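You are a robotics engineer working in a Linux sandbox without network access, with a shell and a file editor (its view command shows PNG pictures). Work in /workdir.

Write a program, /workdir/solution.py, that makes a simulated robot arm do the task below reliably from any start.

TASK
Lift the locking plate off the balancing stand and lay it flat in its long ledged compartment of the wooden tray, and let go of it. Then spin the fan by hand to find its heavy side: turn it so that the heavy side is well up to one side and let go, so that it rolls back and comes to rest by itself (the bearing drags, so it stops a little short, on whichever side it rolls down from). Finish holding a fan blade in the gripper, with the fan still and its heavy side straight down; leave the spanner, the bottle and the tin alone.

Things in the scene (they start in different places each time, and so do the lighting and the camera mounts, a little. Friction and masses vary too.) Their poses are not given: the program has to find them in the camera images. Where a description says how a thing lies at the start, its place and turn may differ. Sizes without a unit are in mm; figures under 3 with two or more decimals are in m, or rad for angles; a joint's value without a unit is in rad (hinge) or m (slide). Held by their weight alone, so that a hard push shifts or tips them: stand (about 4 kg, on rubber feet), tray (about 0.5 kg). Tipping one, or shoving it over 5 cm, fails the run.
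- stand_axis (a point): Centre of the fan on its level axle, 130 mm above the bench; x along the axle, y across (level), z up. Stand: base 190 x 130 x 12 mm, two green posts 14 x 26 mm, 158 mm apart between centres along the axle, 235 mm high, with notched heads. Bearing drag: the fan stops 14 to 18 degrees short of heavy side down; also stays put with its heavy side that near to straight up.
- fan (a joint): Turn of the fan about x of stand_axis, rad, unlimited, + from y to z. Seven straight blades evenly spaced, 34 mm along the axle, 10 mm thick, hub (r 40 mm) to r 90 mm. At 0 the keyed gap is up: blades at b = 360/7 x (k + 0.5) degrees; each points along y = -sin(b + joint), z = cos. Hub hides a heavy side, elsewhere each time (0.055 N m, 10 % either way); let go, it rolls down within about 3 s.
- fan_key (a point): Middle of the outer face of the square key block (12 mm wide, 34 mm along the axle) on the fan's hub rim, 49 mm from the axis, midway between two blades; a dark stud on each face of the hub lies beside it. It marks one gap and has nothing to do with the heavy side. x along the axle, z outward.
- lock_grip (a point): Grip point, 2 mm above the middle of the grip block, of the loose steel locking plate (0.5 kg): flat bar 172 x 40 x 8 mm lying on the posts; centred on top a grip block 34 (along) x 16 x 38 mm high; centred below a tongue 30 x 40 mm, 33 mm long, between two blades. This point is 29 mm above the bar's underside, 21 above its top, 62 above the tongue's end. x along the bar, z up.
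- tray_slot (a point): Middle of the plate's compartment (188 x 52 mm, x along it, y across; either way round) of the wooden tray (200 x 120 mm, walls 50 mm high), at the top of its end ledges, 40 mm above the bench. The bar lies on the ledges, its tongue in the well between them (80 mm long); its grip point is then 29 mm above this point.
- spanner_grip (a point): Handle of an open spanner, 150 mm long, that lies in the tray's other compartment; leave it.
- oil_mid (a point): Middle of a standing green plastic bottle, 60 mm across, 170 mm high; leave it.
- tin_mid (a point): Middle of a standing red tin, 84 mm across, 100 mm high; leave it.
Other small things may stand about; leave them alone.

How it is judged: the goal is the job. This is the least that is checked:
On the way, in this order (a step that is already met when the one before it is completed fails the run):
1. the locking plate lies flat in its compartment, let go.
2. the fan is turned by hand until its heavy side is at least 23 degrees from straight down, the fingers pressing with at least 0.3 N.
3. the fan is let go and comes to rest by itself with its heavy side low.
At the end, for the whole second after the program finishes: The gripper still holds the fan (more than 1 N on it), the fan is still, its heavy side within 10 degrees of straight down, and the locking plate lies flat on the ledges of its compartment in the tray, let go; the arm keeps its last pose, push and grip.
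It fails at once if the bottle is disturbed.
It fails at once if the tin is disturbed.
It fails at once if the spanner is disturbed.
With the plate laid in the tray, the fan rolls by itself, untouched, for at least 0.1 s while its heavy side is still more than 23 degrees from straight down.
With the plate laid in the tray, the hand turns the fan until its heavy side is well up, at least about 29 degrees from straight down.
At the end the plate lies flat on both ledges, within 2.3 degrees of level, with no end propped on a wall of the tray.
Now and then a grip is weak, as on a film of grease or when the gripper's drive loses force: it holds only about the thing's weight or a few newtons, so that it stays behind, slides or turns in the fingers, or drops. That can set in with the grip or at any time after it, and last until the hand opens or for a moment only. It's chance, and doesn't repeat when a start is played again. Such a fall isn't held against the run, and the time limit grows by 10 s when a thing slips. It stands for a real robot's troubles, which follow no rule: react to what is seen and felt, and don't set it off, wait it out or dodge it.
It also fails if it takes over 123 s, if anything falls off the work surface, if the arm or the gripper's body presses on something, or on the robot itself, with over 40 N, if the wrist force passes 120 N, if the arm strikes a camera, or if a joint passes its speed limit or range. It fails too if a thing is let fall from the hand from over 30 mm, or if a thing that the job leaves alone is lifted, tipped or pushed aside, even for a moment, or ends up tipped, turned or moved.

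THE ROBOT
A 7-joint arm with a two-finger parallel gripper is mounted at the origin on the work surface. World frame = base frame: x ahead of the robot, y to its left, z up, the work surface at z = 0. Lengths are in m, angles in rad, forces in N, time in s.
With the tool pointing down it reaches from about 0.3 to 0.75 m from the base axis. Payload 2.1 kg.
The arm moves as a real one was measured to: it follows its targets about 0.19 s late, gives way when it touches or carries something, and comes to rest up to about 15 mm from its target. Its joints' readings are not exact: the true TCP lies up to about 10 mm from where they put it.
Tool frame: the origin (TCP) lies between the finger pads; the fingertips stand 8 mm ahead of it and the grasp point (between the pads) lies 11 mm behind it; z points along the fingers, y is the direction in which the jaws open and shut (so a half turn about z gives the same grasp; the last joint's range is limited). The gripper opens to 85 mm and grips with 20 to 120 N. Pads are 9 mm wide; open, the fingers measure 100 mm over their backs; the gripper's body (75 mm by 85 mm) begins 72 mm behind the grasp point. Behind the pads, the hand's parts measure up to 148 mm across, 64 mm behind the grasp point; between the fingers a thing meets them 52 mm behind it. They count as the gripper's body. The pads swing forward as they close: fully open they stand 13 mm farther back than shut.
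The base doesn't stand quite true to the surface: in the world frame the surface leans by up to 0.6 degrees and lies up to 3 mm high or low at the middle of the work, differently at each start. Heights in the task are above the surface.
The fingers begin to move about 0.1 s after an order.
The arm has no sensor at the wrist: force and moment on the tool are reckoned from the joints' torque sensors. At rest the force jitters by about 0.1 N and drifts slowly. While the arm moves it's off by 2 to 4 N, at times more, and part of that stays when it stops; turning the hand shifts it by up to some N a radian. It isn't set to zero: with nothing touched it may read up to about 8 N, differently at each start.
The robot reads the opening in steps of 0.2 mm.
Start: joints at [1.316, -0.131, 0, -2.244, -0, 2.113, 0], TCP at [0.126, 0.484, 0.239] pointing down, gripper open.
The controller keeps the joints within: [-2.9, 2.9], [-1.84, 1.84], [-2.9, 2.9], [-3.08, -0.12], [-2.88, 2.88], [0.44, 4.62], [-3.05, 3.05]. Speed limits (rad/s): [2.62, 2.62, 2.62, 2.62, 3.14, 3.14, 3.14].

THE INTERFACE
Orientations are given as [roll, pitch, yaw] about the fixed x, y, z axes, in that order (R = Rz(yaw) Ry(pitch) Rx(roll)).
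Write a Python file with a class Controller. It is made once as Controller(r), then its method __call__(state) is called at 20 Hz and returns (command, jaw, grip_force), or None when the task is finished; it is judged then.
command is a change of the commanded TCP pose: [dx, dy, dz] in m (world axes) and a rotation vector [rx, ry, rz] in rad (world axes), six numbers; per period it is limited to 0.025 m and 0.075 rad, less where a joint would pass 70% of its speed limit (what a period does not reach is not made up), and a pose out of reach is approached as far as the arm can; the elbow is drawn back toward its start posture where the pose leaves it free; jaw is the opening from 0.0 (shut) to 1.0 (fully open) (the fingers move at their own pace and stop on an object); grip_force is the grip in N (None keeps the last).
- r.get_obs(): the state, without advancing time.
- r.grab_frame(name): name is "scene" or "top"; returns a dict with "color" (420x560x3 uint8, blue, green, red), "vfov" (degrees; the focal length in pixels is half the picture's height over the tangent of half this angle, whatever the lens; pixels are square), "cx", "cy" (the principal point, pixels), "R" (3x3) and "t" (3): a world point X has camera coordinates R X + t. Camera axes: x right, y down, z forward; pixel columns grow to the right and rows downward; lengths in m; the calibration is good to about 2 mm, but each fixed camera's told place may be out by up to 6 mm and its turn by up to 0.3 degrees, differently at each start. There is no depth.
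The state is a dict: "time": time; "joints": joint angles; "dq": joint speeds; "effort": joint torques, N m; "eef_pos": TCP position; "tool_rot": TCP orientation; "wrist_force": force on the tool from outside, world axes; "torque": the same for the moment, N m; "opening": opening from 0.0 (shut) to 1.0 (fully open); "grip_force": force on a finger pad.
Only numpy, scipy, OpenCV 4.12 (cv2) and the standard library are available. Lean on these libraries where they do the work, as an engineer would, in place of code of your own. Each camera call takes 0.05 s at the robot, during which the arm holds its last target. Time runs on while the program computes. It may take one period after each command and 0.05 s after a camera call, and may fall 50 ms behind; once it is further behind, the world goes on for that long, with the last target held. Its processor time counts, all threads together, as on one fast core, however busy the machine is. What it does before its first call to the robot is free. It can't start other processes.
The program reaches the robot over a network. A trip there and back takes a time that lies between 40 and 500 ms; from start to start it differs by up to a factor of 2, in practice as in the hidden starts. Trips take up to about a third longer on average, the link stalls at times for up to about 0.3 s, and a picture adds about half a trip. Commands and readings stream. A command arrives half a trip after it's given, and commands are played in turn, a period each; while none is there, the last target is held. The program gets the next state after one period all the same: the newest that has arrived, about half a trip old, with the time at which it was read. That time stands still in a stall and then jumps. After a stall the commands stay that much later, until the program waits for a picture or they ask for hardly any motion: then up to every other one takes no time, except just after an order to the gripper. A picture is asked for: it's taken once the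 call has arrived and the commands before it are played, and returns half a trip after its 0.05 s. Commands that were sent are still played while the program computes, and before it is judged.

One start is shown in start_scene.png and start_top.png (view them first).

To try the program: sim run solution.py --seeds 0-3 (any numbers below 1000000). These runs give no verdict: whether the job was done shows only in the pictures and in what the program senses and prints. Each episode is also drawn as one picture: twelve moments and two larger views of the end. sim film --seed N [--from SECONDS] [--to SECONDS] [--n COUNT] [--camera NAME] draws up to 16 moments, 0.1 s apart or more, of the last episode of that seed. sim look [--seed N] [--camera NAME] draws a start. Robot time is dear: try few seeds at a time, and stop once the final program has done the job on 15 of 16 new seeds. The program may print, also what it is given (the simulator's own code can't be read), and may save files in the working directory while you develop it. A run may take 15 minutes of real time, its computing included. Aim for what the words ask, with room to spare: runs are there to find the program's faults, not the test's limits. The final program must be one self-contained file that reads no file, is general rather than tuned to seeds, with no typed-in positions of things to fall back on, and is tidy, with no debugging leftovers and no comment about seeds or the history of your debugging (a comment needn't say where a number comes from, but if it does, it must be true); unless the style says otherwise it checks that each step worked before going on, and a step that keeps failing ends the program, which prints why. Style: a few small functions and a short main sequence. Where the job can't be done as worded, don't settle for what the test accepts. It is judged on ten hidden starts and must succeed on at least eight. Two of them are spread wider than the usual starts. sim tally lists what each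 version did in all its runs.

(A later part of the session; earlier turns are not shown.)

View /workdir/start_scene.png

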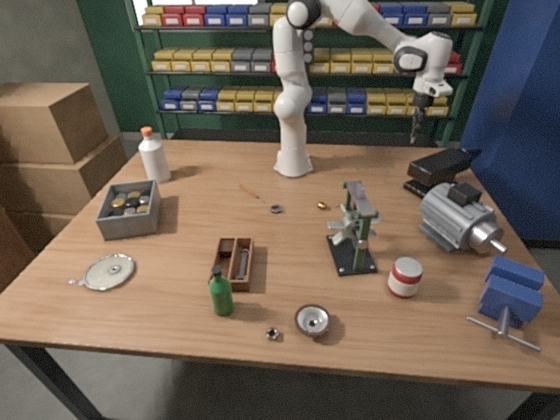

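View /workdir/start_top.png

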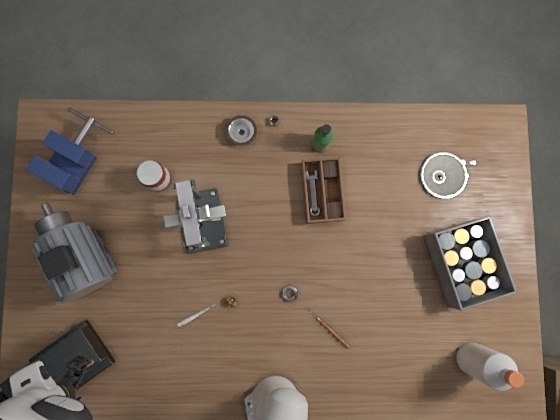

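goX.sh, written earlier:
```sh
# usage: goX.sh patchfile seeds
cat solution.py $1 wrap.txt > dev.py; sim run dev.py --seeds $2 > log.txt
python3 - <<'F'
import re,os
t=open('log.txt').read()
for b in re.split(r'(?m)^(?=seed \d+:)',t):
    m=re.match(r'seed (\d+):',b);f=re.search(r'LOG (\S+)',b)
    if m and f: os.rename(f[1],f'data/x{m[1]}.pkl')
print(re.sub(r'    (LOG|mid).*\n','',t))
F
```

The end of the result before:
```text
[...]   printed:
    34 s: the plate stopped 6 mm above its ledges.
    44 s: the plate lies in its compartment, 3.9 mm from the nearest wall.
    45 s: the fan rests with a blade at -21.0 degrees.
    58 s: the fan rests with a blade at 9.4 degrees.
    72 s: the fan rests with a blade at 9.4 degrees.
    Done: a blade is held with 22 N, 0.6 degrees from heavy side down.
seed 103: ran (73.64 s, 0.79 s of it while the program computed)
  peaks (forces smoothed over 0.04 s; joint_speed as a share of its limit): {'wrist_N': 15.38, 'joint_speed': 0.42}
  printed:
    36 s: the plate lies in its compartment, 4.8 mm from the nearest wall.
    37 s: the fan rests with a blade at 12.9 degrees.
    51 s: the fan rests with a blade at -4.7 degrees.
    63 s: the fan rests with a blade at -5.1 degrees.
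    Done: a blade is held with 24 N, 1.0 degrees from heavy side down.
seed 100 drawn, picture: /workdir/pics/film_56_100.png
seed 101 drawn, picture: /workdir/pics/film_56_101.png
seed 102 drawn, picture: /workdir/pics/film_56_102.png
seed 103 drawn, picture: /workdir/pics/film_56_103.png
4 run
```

```bash
cd /workdir; sim run solution.py --seeds 104-109 | grep -v drawn;  sim run solution.py --seeds 110-115 | grep -v drawn; python3 - <<'E'
import cv2,glob,numpy as np
ims=[]
for s in range(100,116):
    m=cv2.imread(sorted(glob.glob(f'pics/film_*_{s}.png'))[-1])[675:]
    a=np.hstack([m[100:330,150:450],m[110:340,770:1070]]).copy();cv2.putText(a,str(s),(5,20),0,.7,(0,255,255),2);ims.append(a)
for k in(0,1): cv2.imwrite(f'z{k}.png',cv2.resize(np.vstack([np.hstack(ims[k*8+i*2:k*8+i*2+2]) for i in range(4)]),None,fx=1.6,fy=1.6,interpolation=cv2.INTER_CUBIC))
E
```

View /workdir/z0.png

View /workdir/z1.png

```text
seed 104: ran (80.26 s, 1.01 s of it while the program computed)
  peaks (forces smoothed over 0.04 s; joint_speed as a share of its limit): {'wrist_N': 17.48, 'joint_speed': 0.42}
  printed:
    39 s: the plate lies in its compartment, 3.3 mm from the nearest wall.
    40 s: the fan rests with a blade at -5.6 degrees.
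    56 s: the fan rests with a blade at -5.1 degrees.
    70 s: the fan rests with a blade at -5.1 degrees.
    Done: a blade is held with 22 N, -0.7 degrees from heavy side down.
seed 105: ran (79.55 s, 1.02 s of it while the program computed)
  peaks (forces smoothed over 0.04 s; joint_speed as a share of its limit): {'wrist_N': 19.15, 'joint_speed': 0.42}
  printed:
    31 s: the plate stopped 41 mm above its ledges.
    41 s: the plate lies in its compartment, 4.7 mm from the nearest wall.
    42 s: the fan rests with a blade at 12.4 degrees.
    58 s: the fan rests with a blade at -3.4 degrees.
    70 s: the fan rests with a blade at -3.0 degrees.
    Done: a blade is held with 20 N, -0.3 degrees from heavy side down.
seed 106: ran (77.34 s, 0.99 s of it while the program computed)
  peaks (forces smoothed over 0.04 s; joint_speed as a share of its limit): {'wrist_N': 17.04, 'joint_speed': 0.42}
  printed:
    37 s: the plate lies in its compartment, 3.8 mm from the nearest wall.
    38 s: the fan rests with a blade at 6.4 degrees.
    54 s: the fan rests with a blade at -10.3 degrees.
    67 s: the fan rests with a blade at -10.3 degrees.
    Done: a blade is held with 22 N, -0.3 degrees from heavy side down.
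seed 107: ran (78.55 s, 1.12 s of it while the program computed)
  peaks (forces smoothed over 0.04 s; joint_speed as a share of its limit): {'wrist_N': 18.32, 'joint_speed': 0.42}
  printed:
    40 s: the plate lies in its compartment, 1.9 mm from the nearest wall.
    41 s: the fan rests with a blade at 8.1 degrees.
    55 s: the fan rests with a blade at 7.7 degrees.
    69 s: the fan rests with a blade at 7.7 degrees.
    Done: a blade is held with 20 N, 2.3 degrees from heavy side down.
seed 108: ran (82.47 s, 0.95 s of it while the program computed)
  peaks (forces smoothed over 0.04 s; joint_speed as a share of its limit): {'wrist_N': 18.28, 'joint_speed': 0.42}
  printed:
    38 s: the plate lies in its compartment, 3.8 mm from the nearest wall.
    39 s: the fan rests with a blade at 7.7 degrees.
    56 s: the fan rests with a blade at -12.0 degrees.
    70 s: the fan rests with a blade at -12.0 degrees.
    Done: a blade is held with 21 N, -0.3 degrees from heavy side down.
seed 109: ran (81.98 s, 1.02 s of it while the program computed)
  peaks (forces smoothed over 0.04 s; joint_speed as a share of its limit): {'wrist_N': 16.63, 'joint_speed': 0.42}
  printed:
    40 s: the plate lies in its compartment, 4.8 mm from the nearest wall.
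    41 s: the fan rests with a blade at 3.4 degrees.
    60 s: the fan rests with a blade at 3.4 degrees.
    74 s: the fan rests with a blade at 3.4 degrees.
    Done: a blade is held with 20 N, 1.0 degrees from heavy side down.
6 run
seed 110: ran (75.32 s, 0.92 s of it while the program computed)
  peaks (forces smoothed over 0.04 s; joint_speed as a share of its limit): {'wrist_N': 15.48, 'joint_speed': 0.43}
  printed:
    38 s: the plate lies in its compartment, 2.2 mm from the nearest wall.
    39 s: the fan rests with a blade at -2.6 degrees.
    51 s: the fan rests with a blade at -2.6 degrees.
    65 s: the fan rests with a blade at -2.6 degrees.
    Done: a blade is held with 23 N, 0.6 degrees from heavy side down.
seed 111: ran (76.38 s, 0.85 s of it while the program computed)
  peaks (forces smoothed over 0.04 s; joint_speed as a share of its limit): {'wrist_N': 20.32, 'joint_speed': 0.42}
  printed:
    39 s: the plate lies in its compartment, 3.0 mm from the nearest wall.
    40 s: the fan rests with a blade at 8.1 degrees.
    54 s: the fan rests with a blade at -14.1 degrees.
    66 s: the fan rests with a blade at -14.1 degrees.
    Done: a blade is held with 24 N, -0.3 degrees from heavy side down.
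seed 112: ran (78.32 s, 0.88 s of it while the program computed)
  peaks (forces smoothed over 0.04 s; joint_speed as a share of its limit): {'wrist_N': 16.01, 'joint_speed': 0.43}
  printed:
    37 s: the plate lies in its compartment, 3.1 mm from the nearest wall.
    38 s: the fan rests with a blade at 18.0 degrees.
    54 s: the fan rests with a blade at 2.6 degrees.
    69 s: the fan rests with a blade at 2.6 degrees.
    Done: a blade is held with 22 N, 1.9 degrees from heavy side down.
seed 113: ran (72.5 s, 0.79 s of it while the program computed)
  peaks (forces smoothed over 0.04 s; joint_speed as a share of its limit): {'wrist_N': 19.02, 'joint_speed': 0.43}
  printed:
    37 s: the plate lies in its compartment, 4.0 mm from the nearest wall.
    38 s: the fan rests with a blade at -14.1 degrees.
    50 s: the fan rests with a blade at -14.6 degrees.
    63 s: the fan rests with a blade at -14.6 degrees.
    Done: a blade is held with 24 N, 1.0 degrees from heavy side down.
seed 114: ran (73.8 s, 0.77 s of it while the program computed)
  peaks (forces smoothed over 0.04 s; joint_speed as a share of its limit): {'wrist_N': 17.09, 'joint_speed': 0.42}
  printed:
    38 s: the plate lies in its compartment, 1.8 mm from the nearest wall.
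    39 s: the fan rests with a blade at -9.4 degrees.
    52 s: the fan rests with a blade at -9.4 degrees.
    64 s: the fan rests with a blade at -9.4 degrees.
    Done: a blade is held with 20 N, 0.1 degrees from heavy side down.
seed 115: ran (76.67 s, 0.84 s of it while the program computed)
  peaks (forces smoothed over 0.04 s; joint_speed as a share of its limit): {'wrist_N': 19.44, 'joint_speed': 0.43}
  printed:
    38 s: the plate lies in its compartment, 2.5 mm from the nearest wall.
    39 s: the fan rests with a blade at 6.9 degrees.
    54 s: the fan rests with a blade at 6.9 degrees.
    69 s: the fan rests with a blade at 6.9 degrees.
    Done: a blade is held with 20 N, 0.6 degrees from heavy side down.
6 run
```

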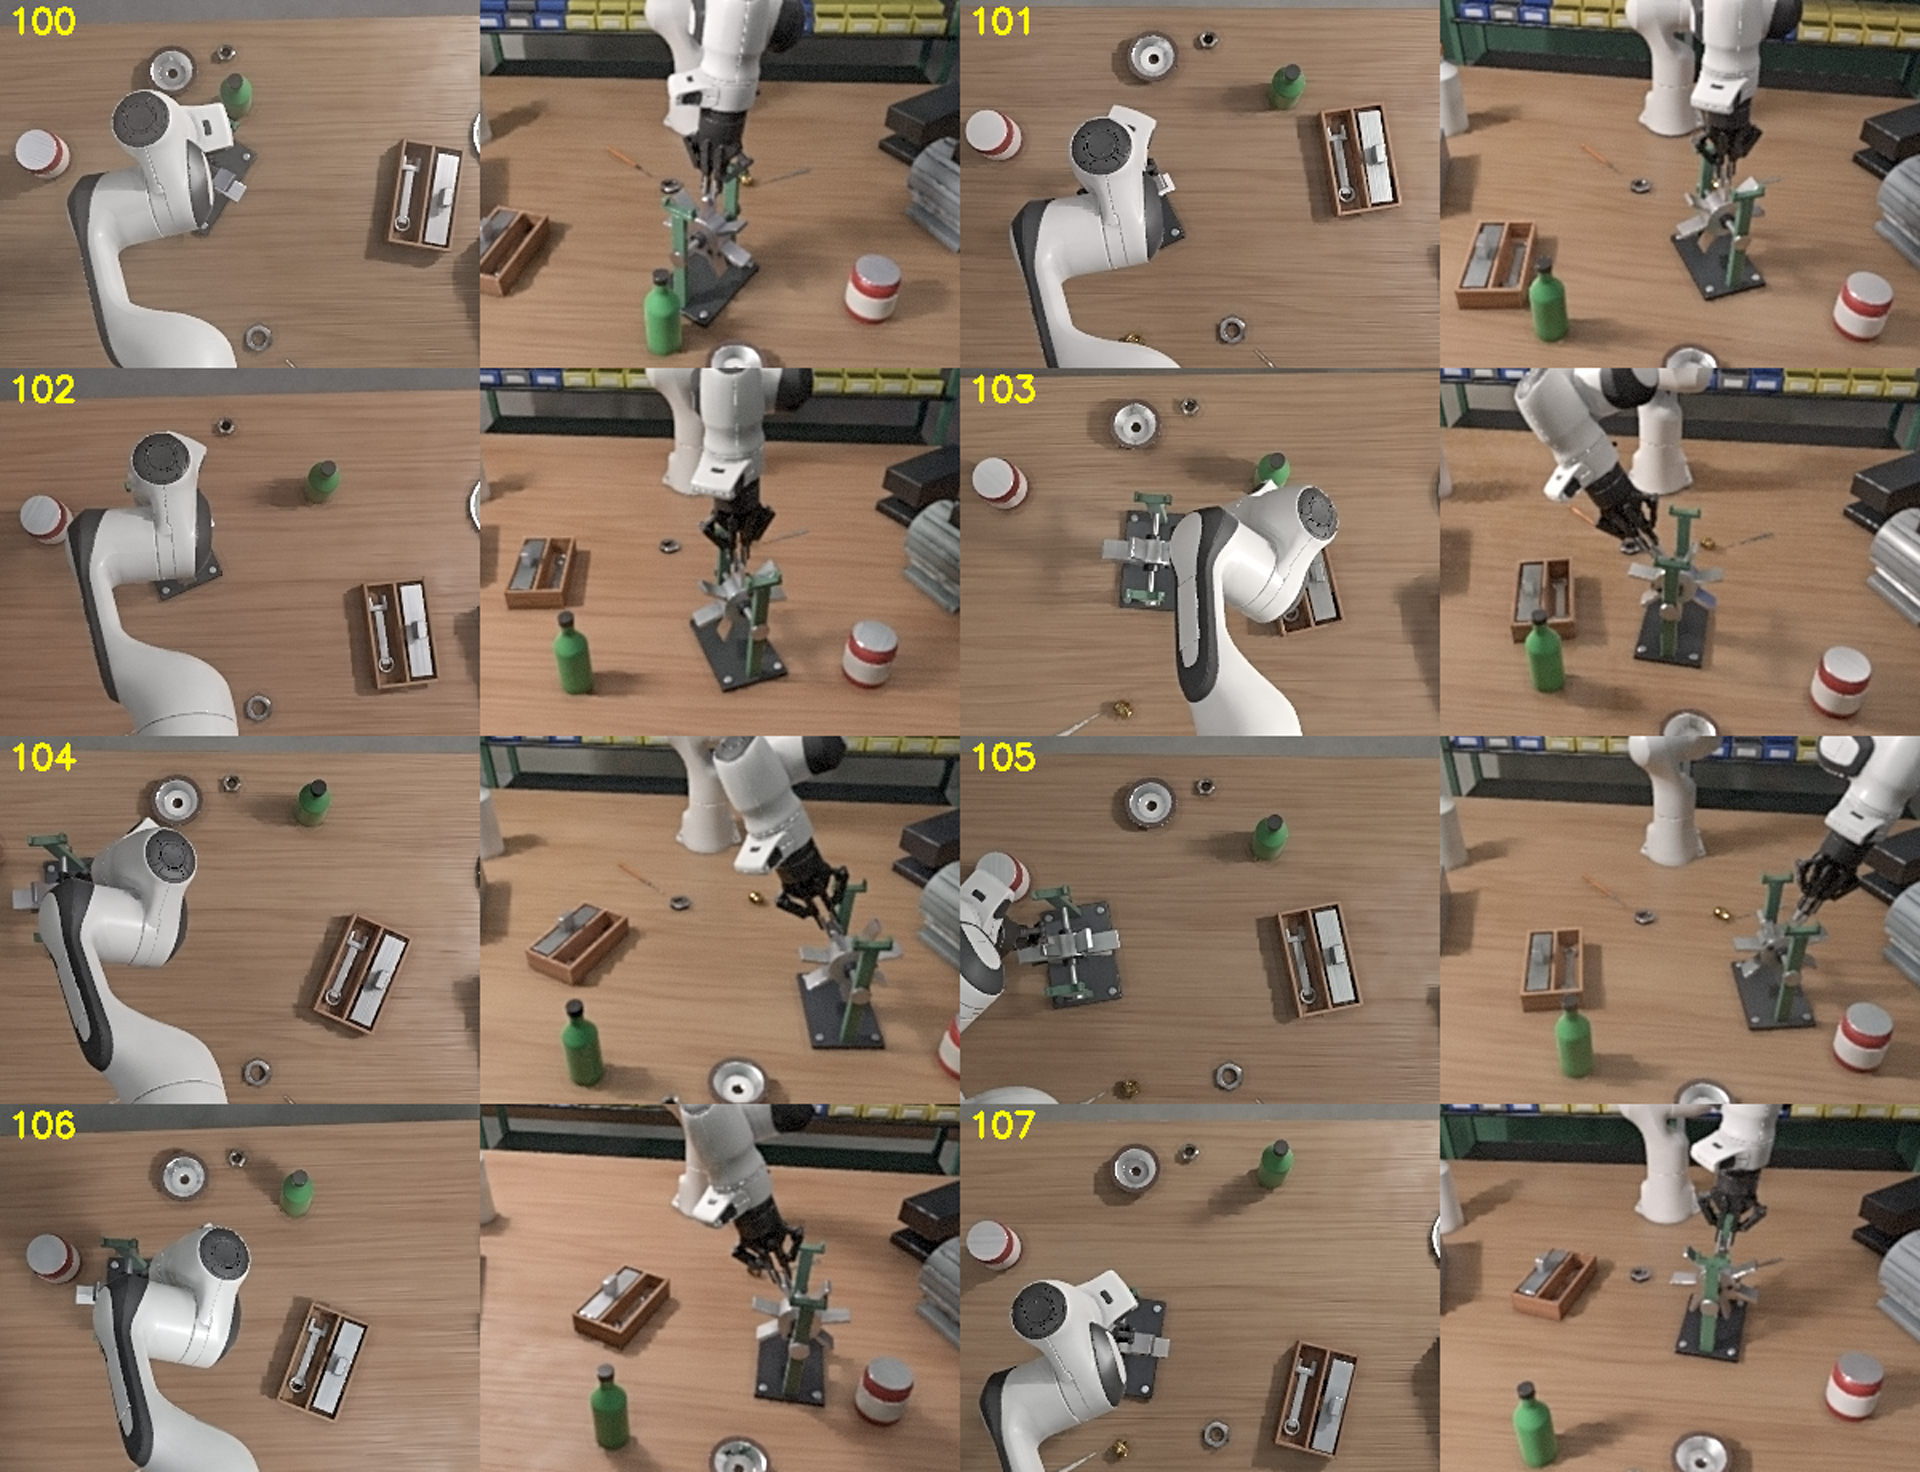

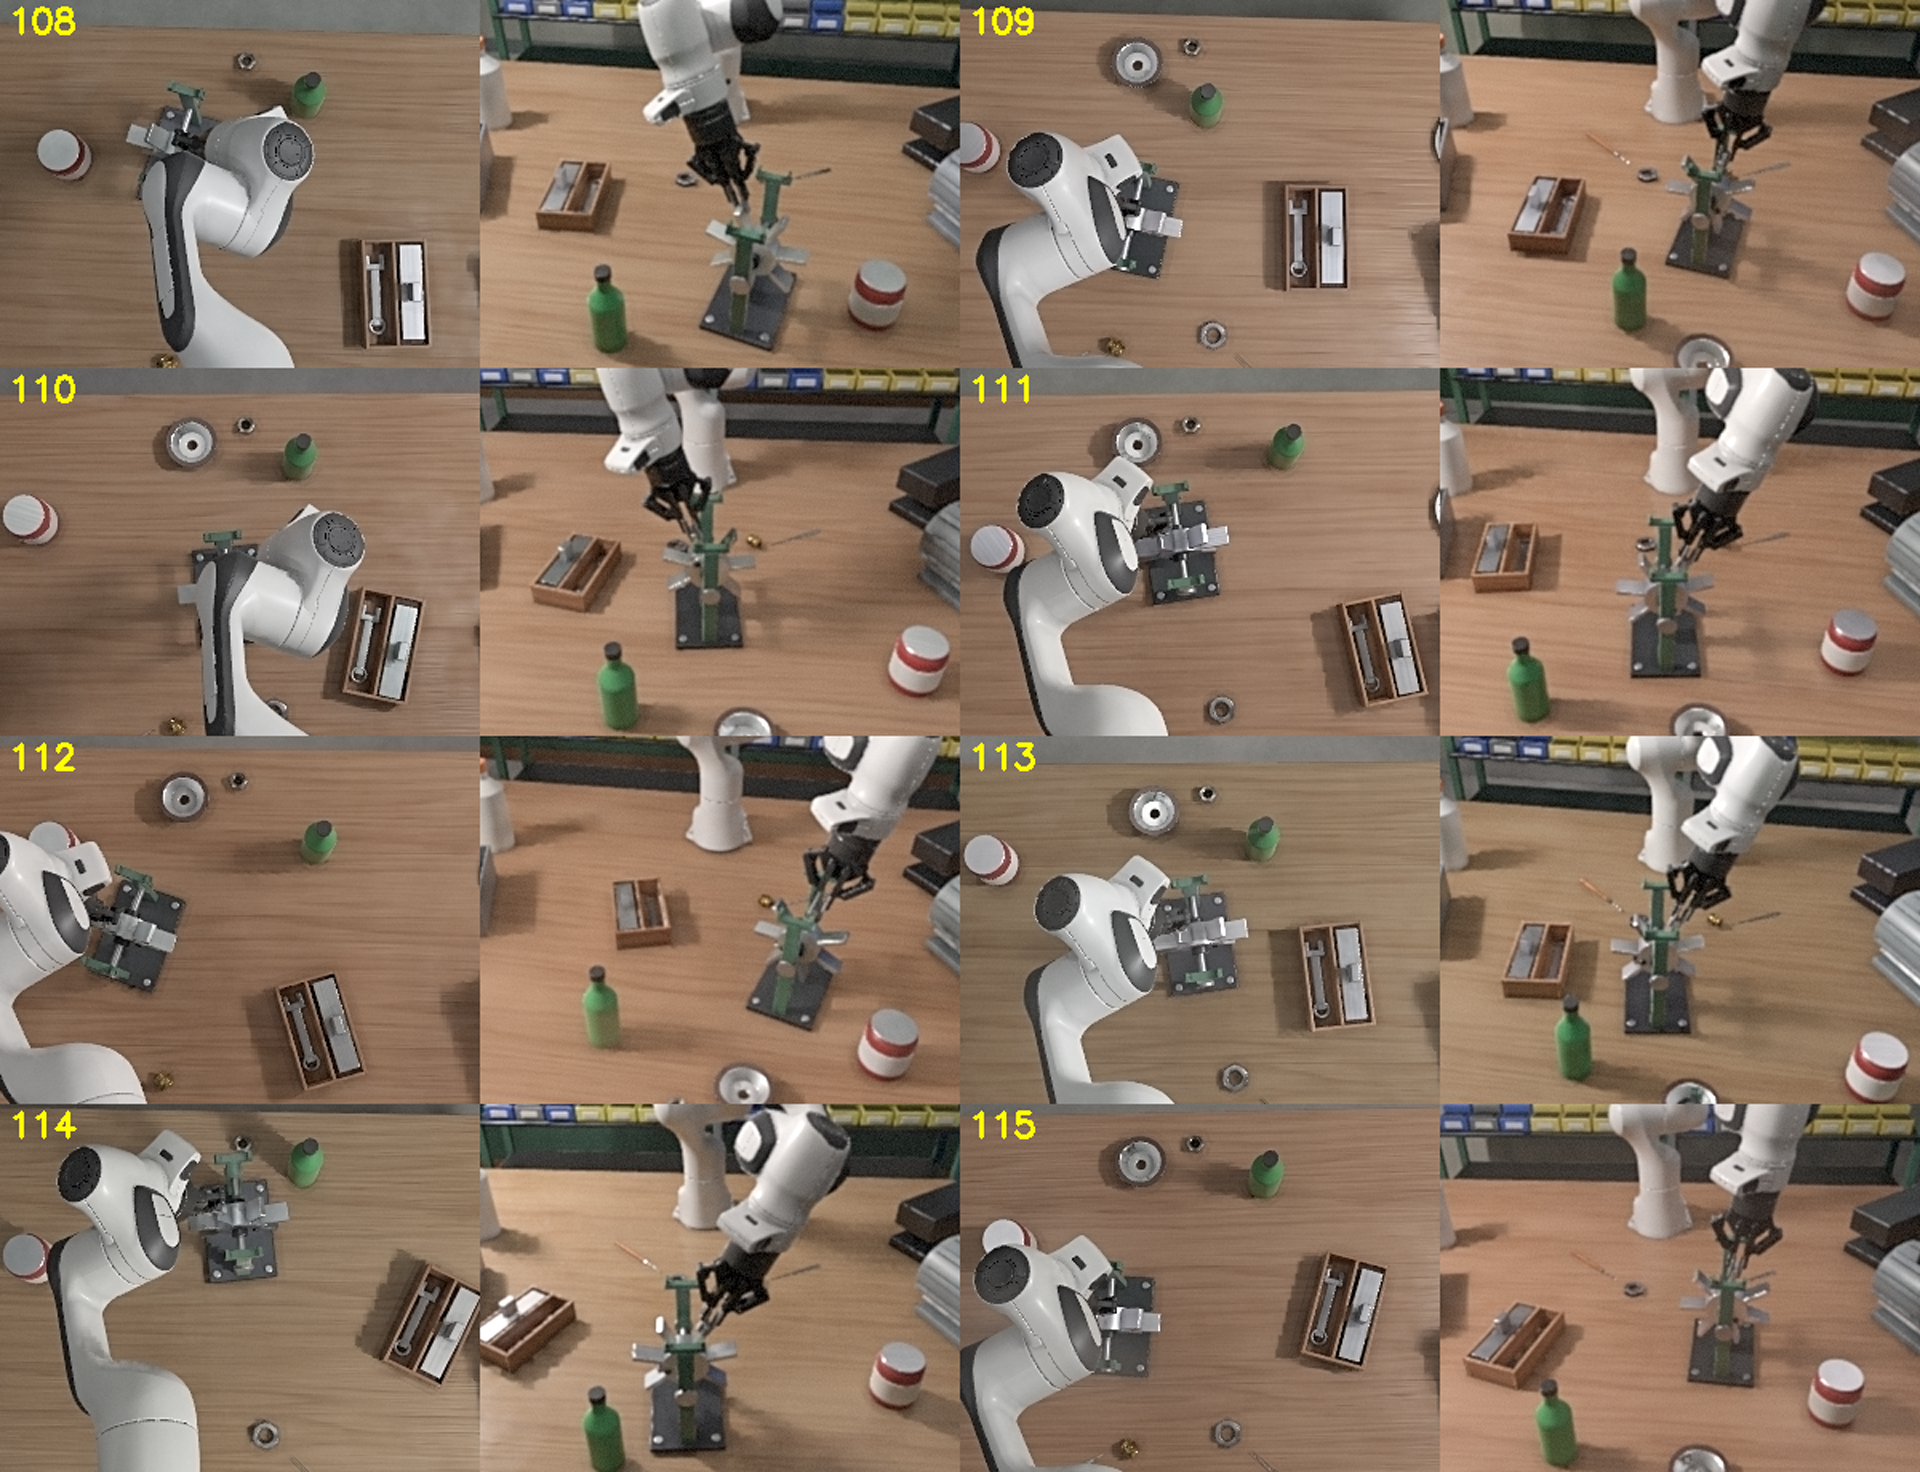

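```bash
cd /workdir; (sed '/^def find_heavy_side/,$d' pB.txt; echo 'COND = lambda s: s.pose[2,3] > 0.28') > p1.txt; bash goX.sh p1.txt 17; sim tally | tail -25; grep -n "print\|open(\|seed" solution.py
```

```text
seed 17: ran (46.7 s, 1.69 s of it while the program computed)
  peaks (forces smoothed over 0.04 s; joint_speed as a share of its limit): {'wrist_N': 18.59, 'joint_speed': 0.42}
  printed:
    DROP at 20.125 [0.576 0.228 0.284]
    30 s: the plate is not seated; picking it up again at [0.588 0.232 0.251].
    Stopped: the plate is not in its compartment, nor to be seen lying with its grip block up.
seed 17 drawn, picture: /workdir/pics/film_69_17.png
1 run

versions 1-5: 25 runs
version 6, dev.py: 4 runs, on seeds 0,7-8,11; peak wrist force 17 N, highest fall 0 mm, largest shift of a thing to be left alone 4 mm
version 7, dev.py: 4 runs, on seeds 1,4,7,11; peak wrist force 16 N, highest fall 0 mm, largest shift of a thing to be left alone 0 mm
version 8, dev.py: 4 runs, on seeds 1-3,18; peak wrist force 16 N, highest fall 0 mm, largest shift of a thing to be left alone 0 mm
version 9, dev.py: 4 runs, on seeds 2,5,18-19; peak wrist force 20 N, highest fall 0 mm, largest shift of a thing to be left alone 0 mm
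version 10, dev.py: 1 runs, on seeds 3; peak wrist force 13 N, highest fall 0 mm, largest shift of a thing to be left alone 0 mm
version 11, dev.py: 2 runs, on seeds 6,9; peak wrist force 24 N, highest fall 11 mm, largest shift of a thing to be left alone 19 mm
version 12, dev.py: 2 runs, on seeds 10,12; peak wrist force 24 N, highest fall 3 mm, largest shift of a thing to be left alone 27 mm
version 13, dev.py: 2 runs, on seeds 13-14; peak wrist force 17 N, highest fall 228 mm, largest shift of a thing to be left alone 6 mm
version 14, dev.py: 2 runs, on seeds 6,15; peak wrist force 19 N, highest fall 15 mm, largest shift of a thing to be left alone 2 mm
version 15, dev.py: 2 runs, on seeds 10,12; peak wrist force 20 N, highest fall 36 mm, largest shift of a thing to be left alone 0 mm
version 16, solution.py as it stands: 16 runs, on seeds 100-115; peak wrist force 20 N, highest fall 0 mm, largest shift of a thing to be left alone 0 mm
version 17, dev.py: 1 runs, on seeds 17; peak wrist force 19 N, highest fall 43 mm, largest shift of a thing to be left alone 0 mm
499:        print(f"{arm.time:.0f} s: the plate lies in its compartment, {1000 * gap:.1f} mm from the nearest wall.")
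513:    print(f"{arm.time:.0f} s: the plate is not seated; picking it up again at {plate[:3, 3].round(3)}.")
558:        print(f"{arm.time:.0f} s: the plate stopped {1000 * height:.0f} mm above its ledges.")
635:                print(f"{self.arm.time:.0f} s: the fan rests with a blade at {np.degrees(now):.1f} degrees.")
683:            print(f"{fan.arm.time:.0f} s: the blade was not held through the turn.")
726:    print(f"Done: a blade is held with {arm.pad:.0f} N, {np.degrees(error):.1f} degrees from heavy side down.")
739:            print(f"Stopped: {why}.")
```

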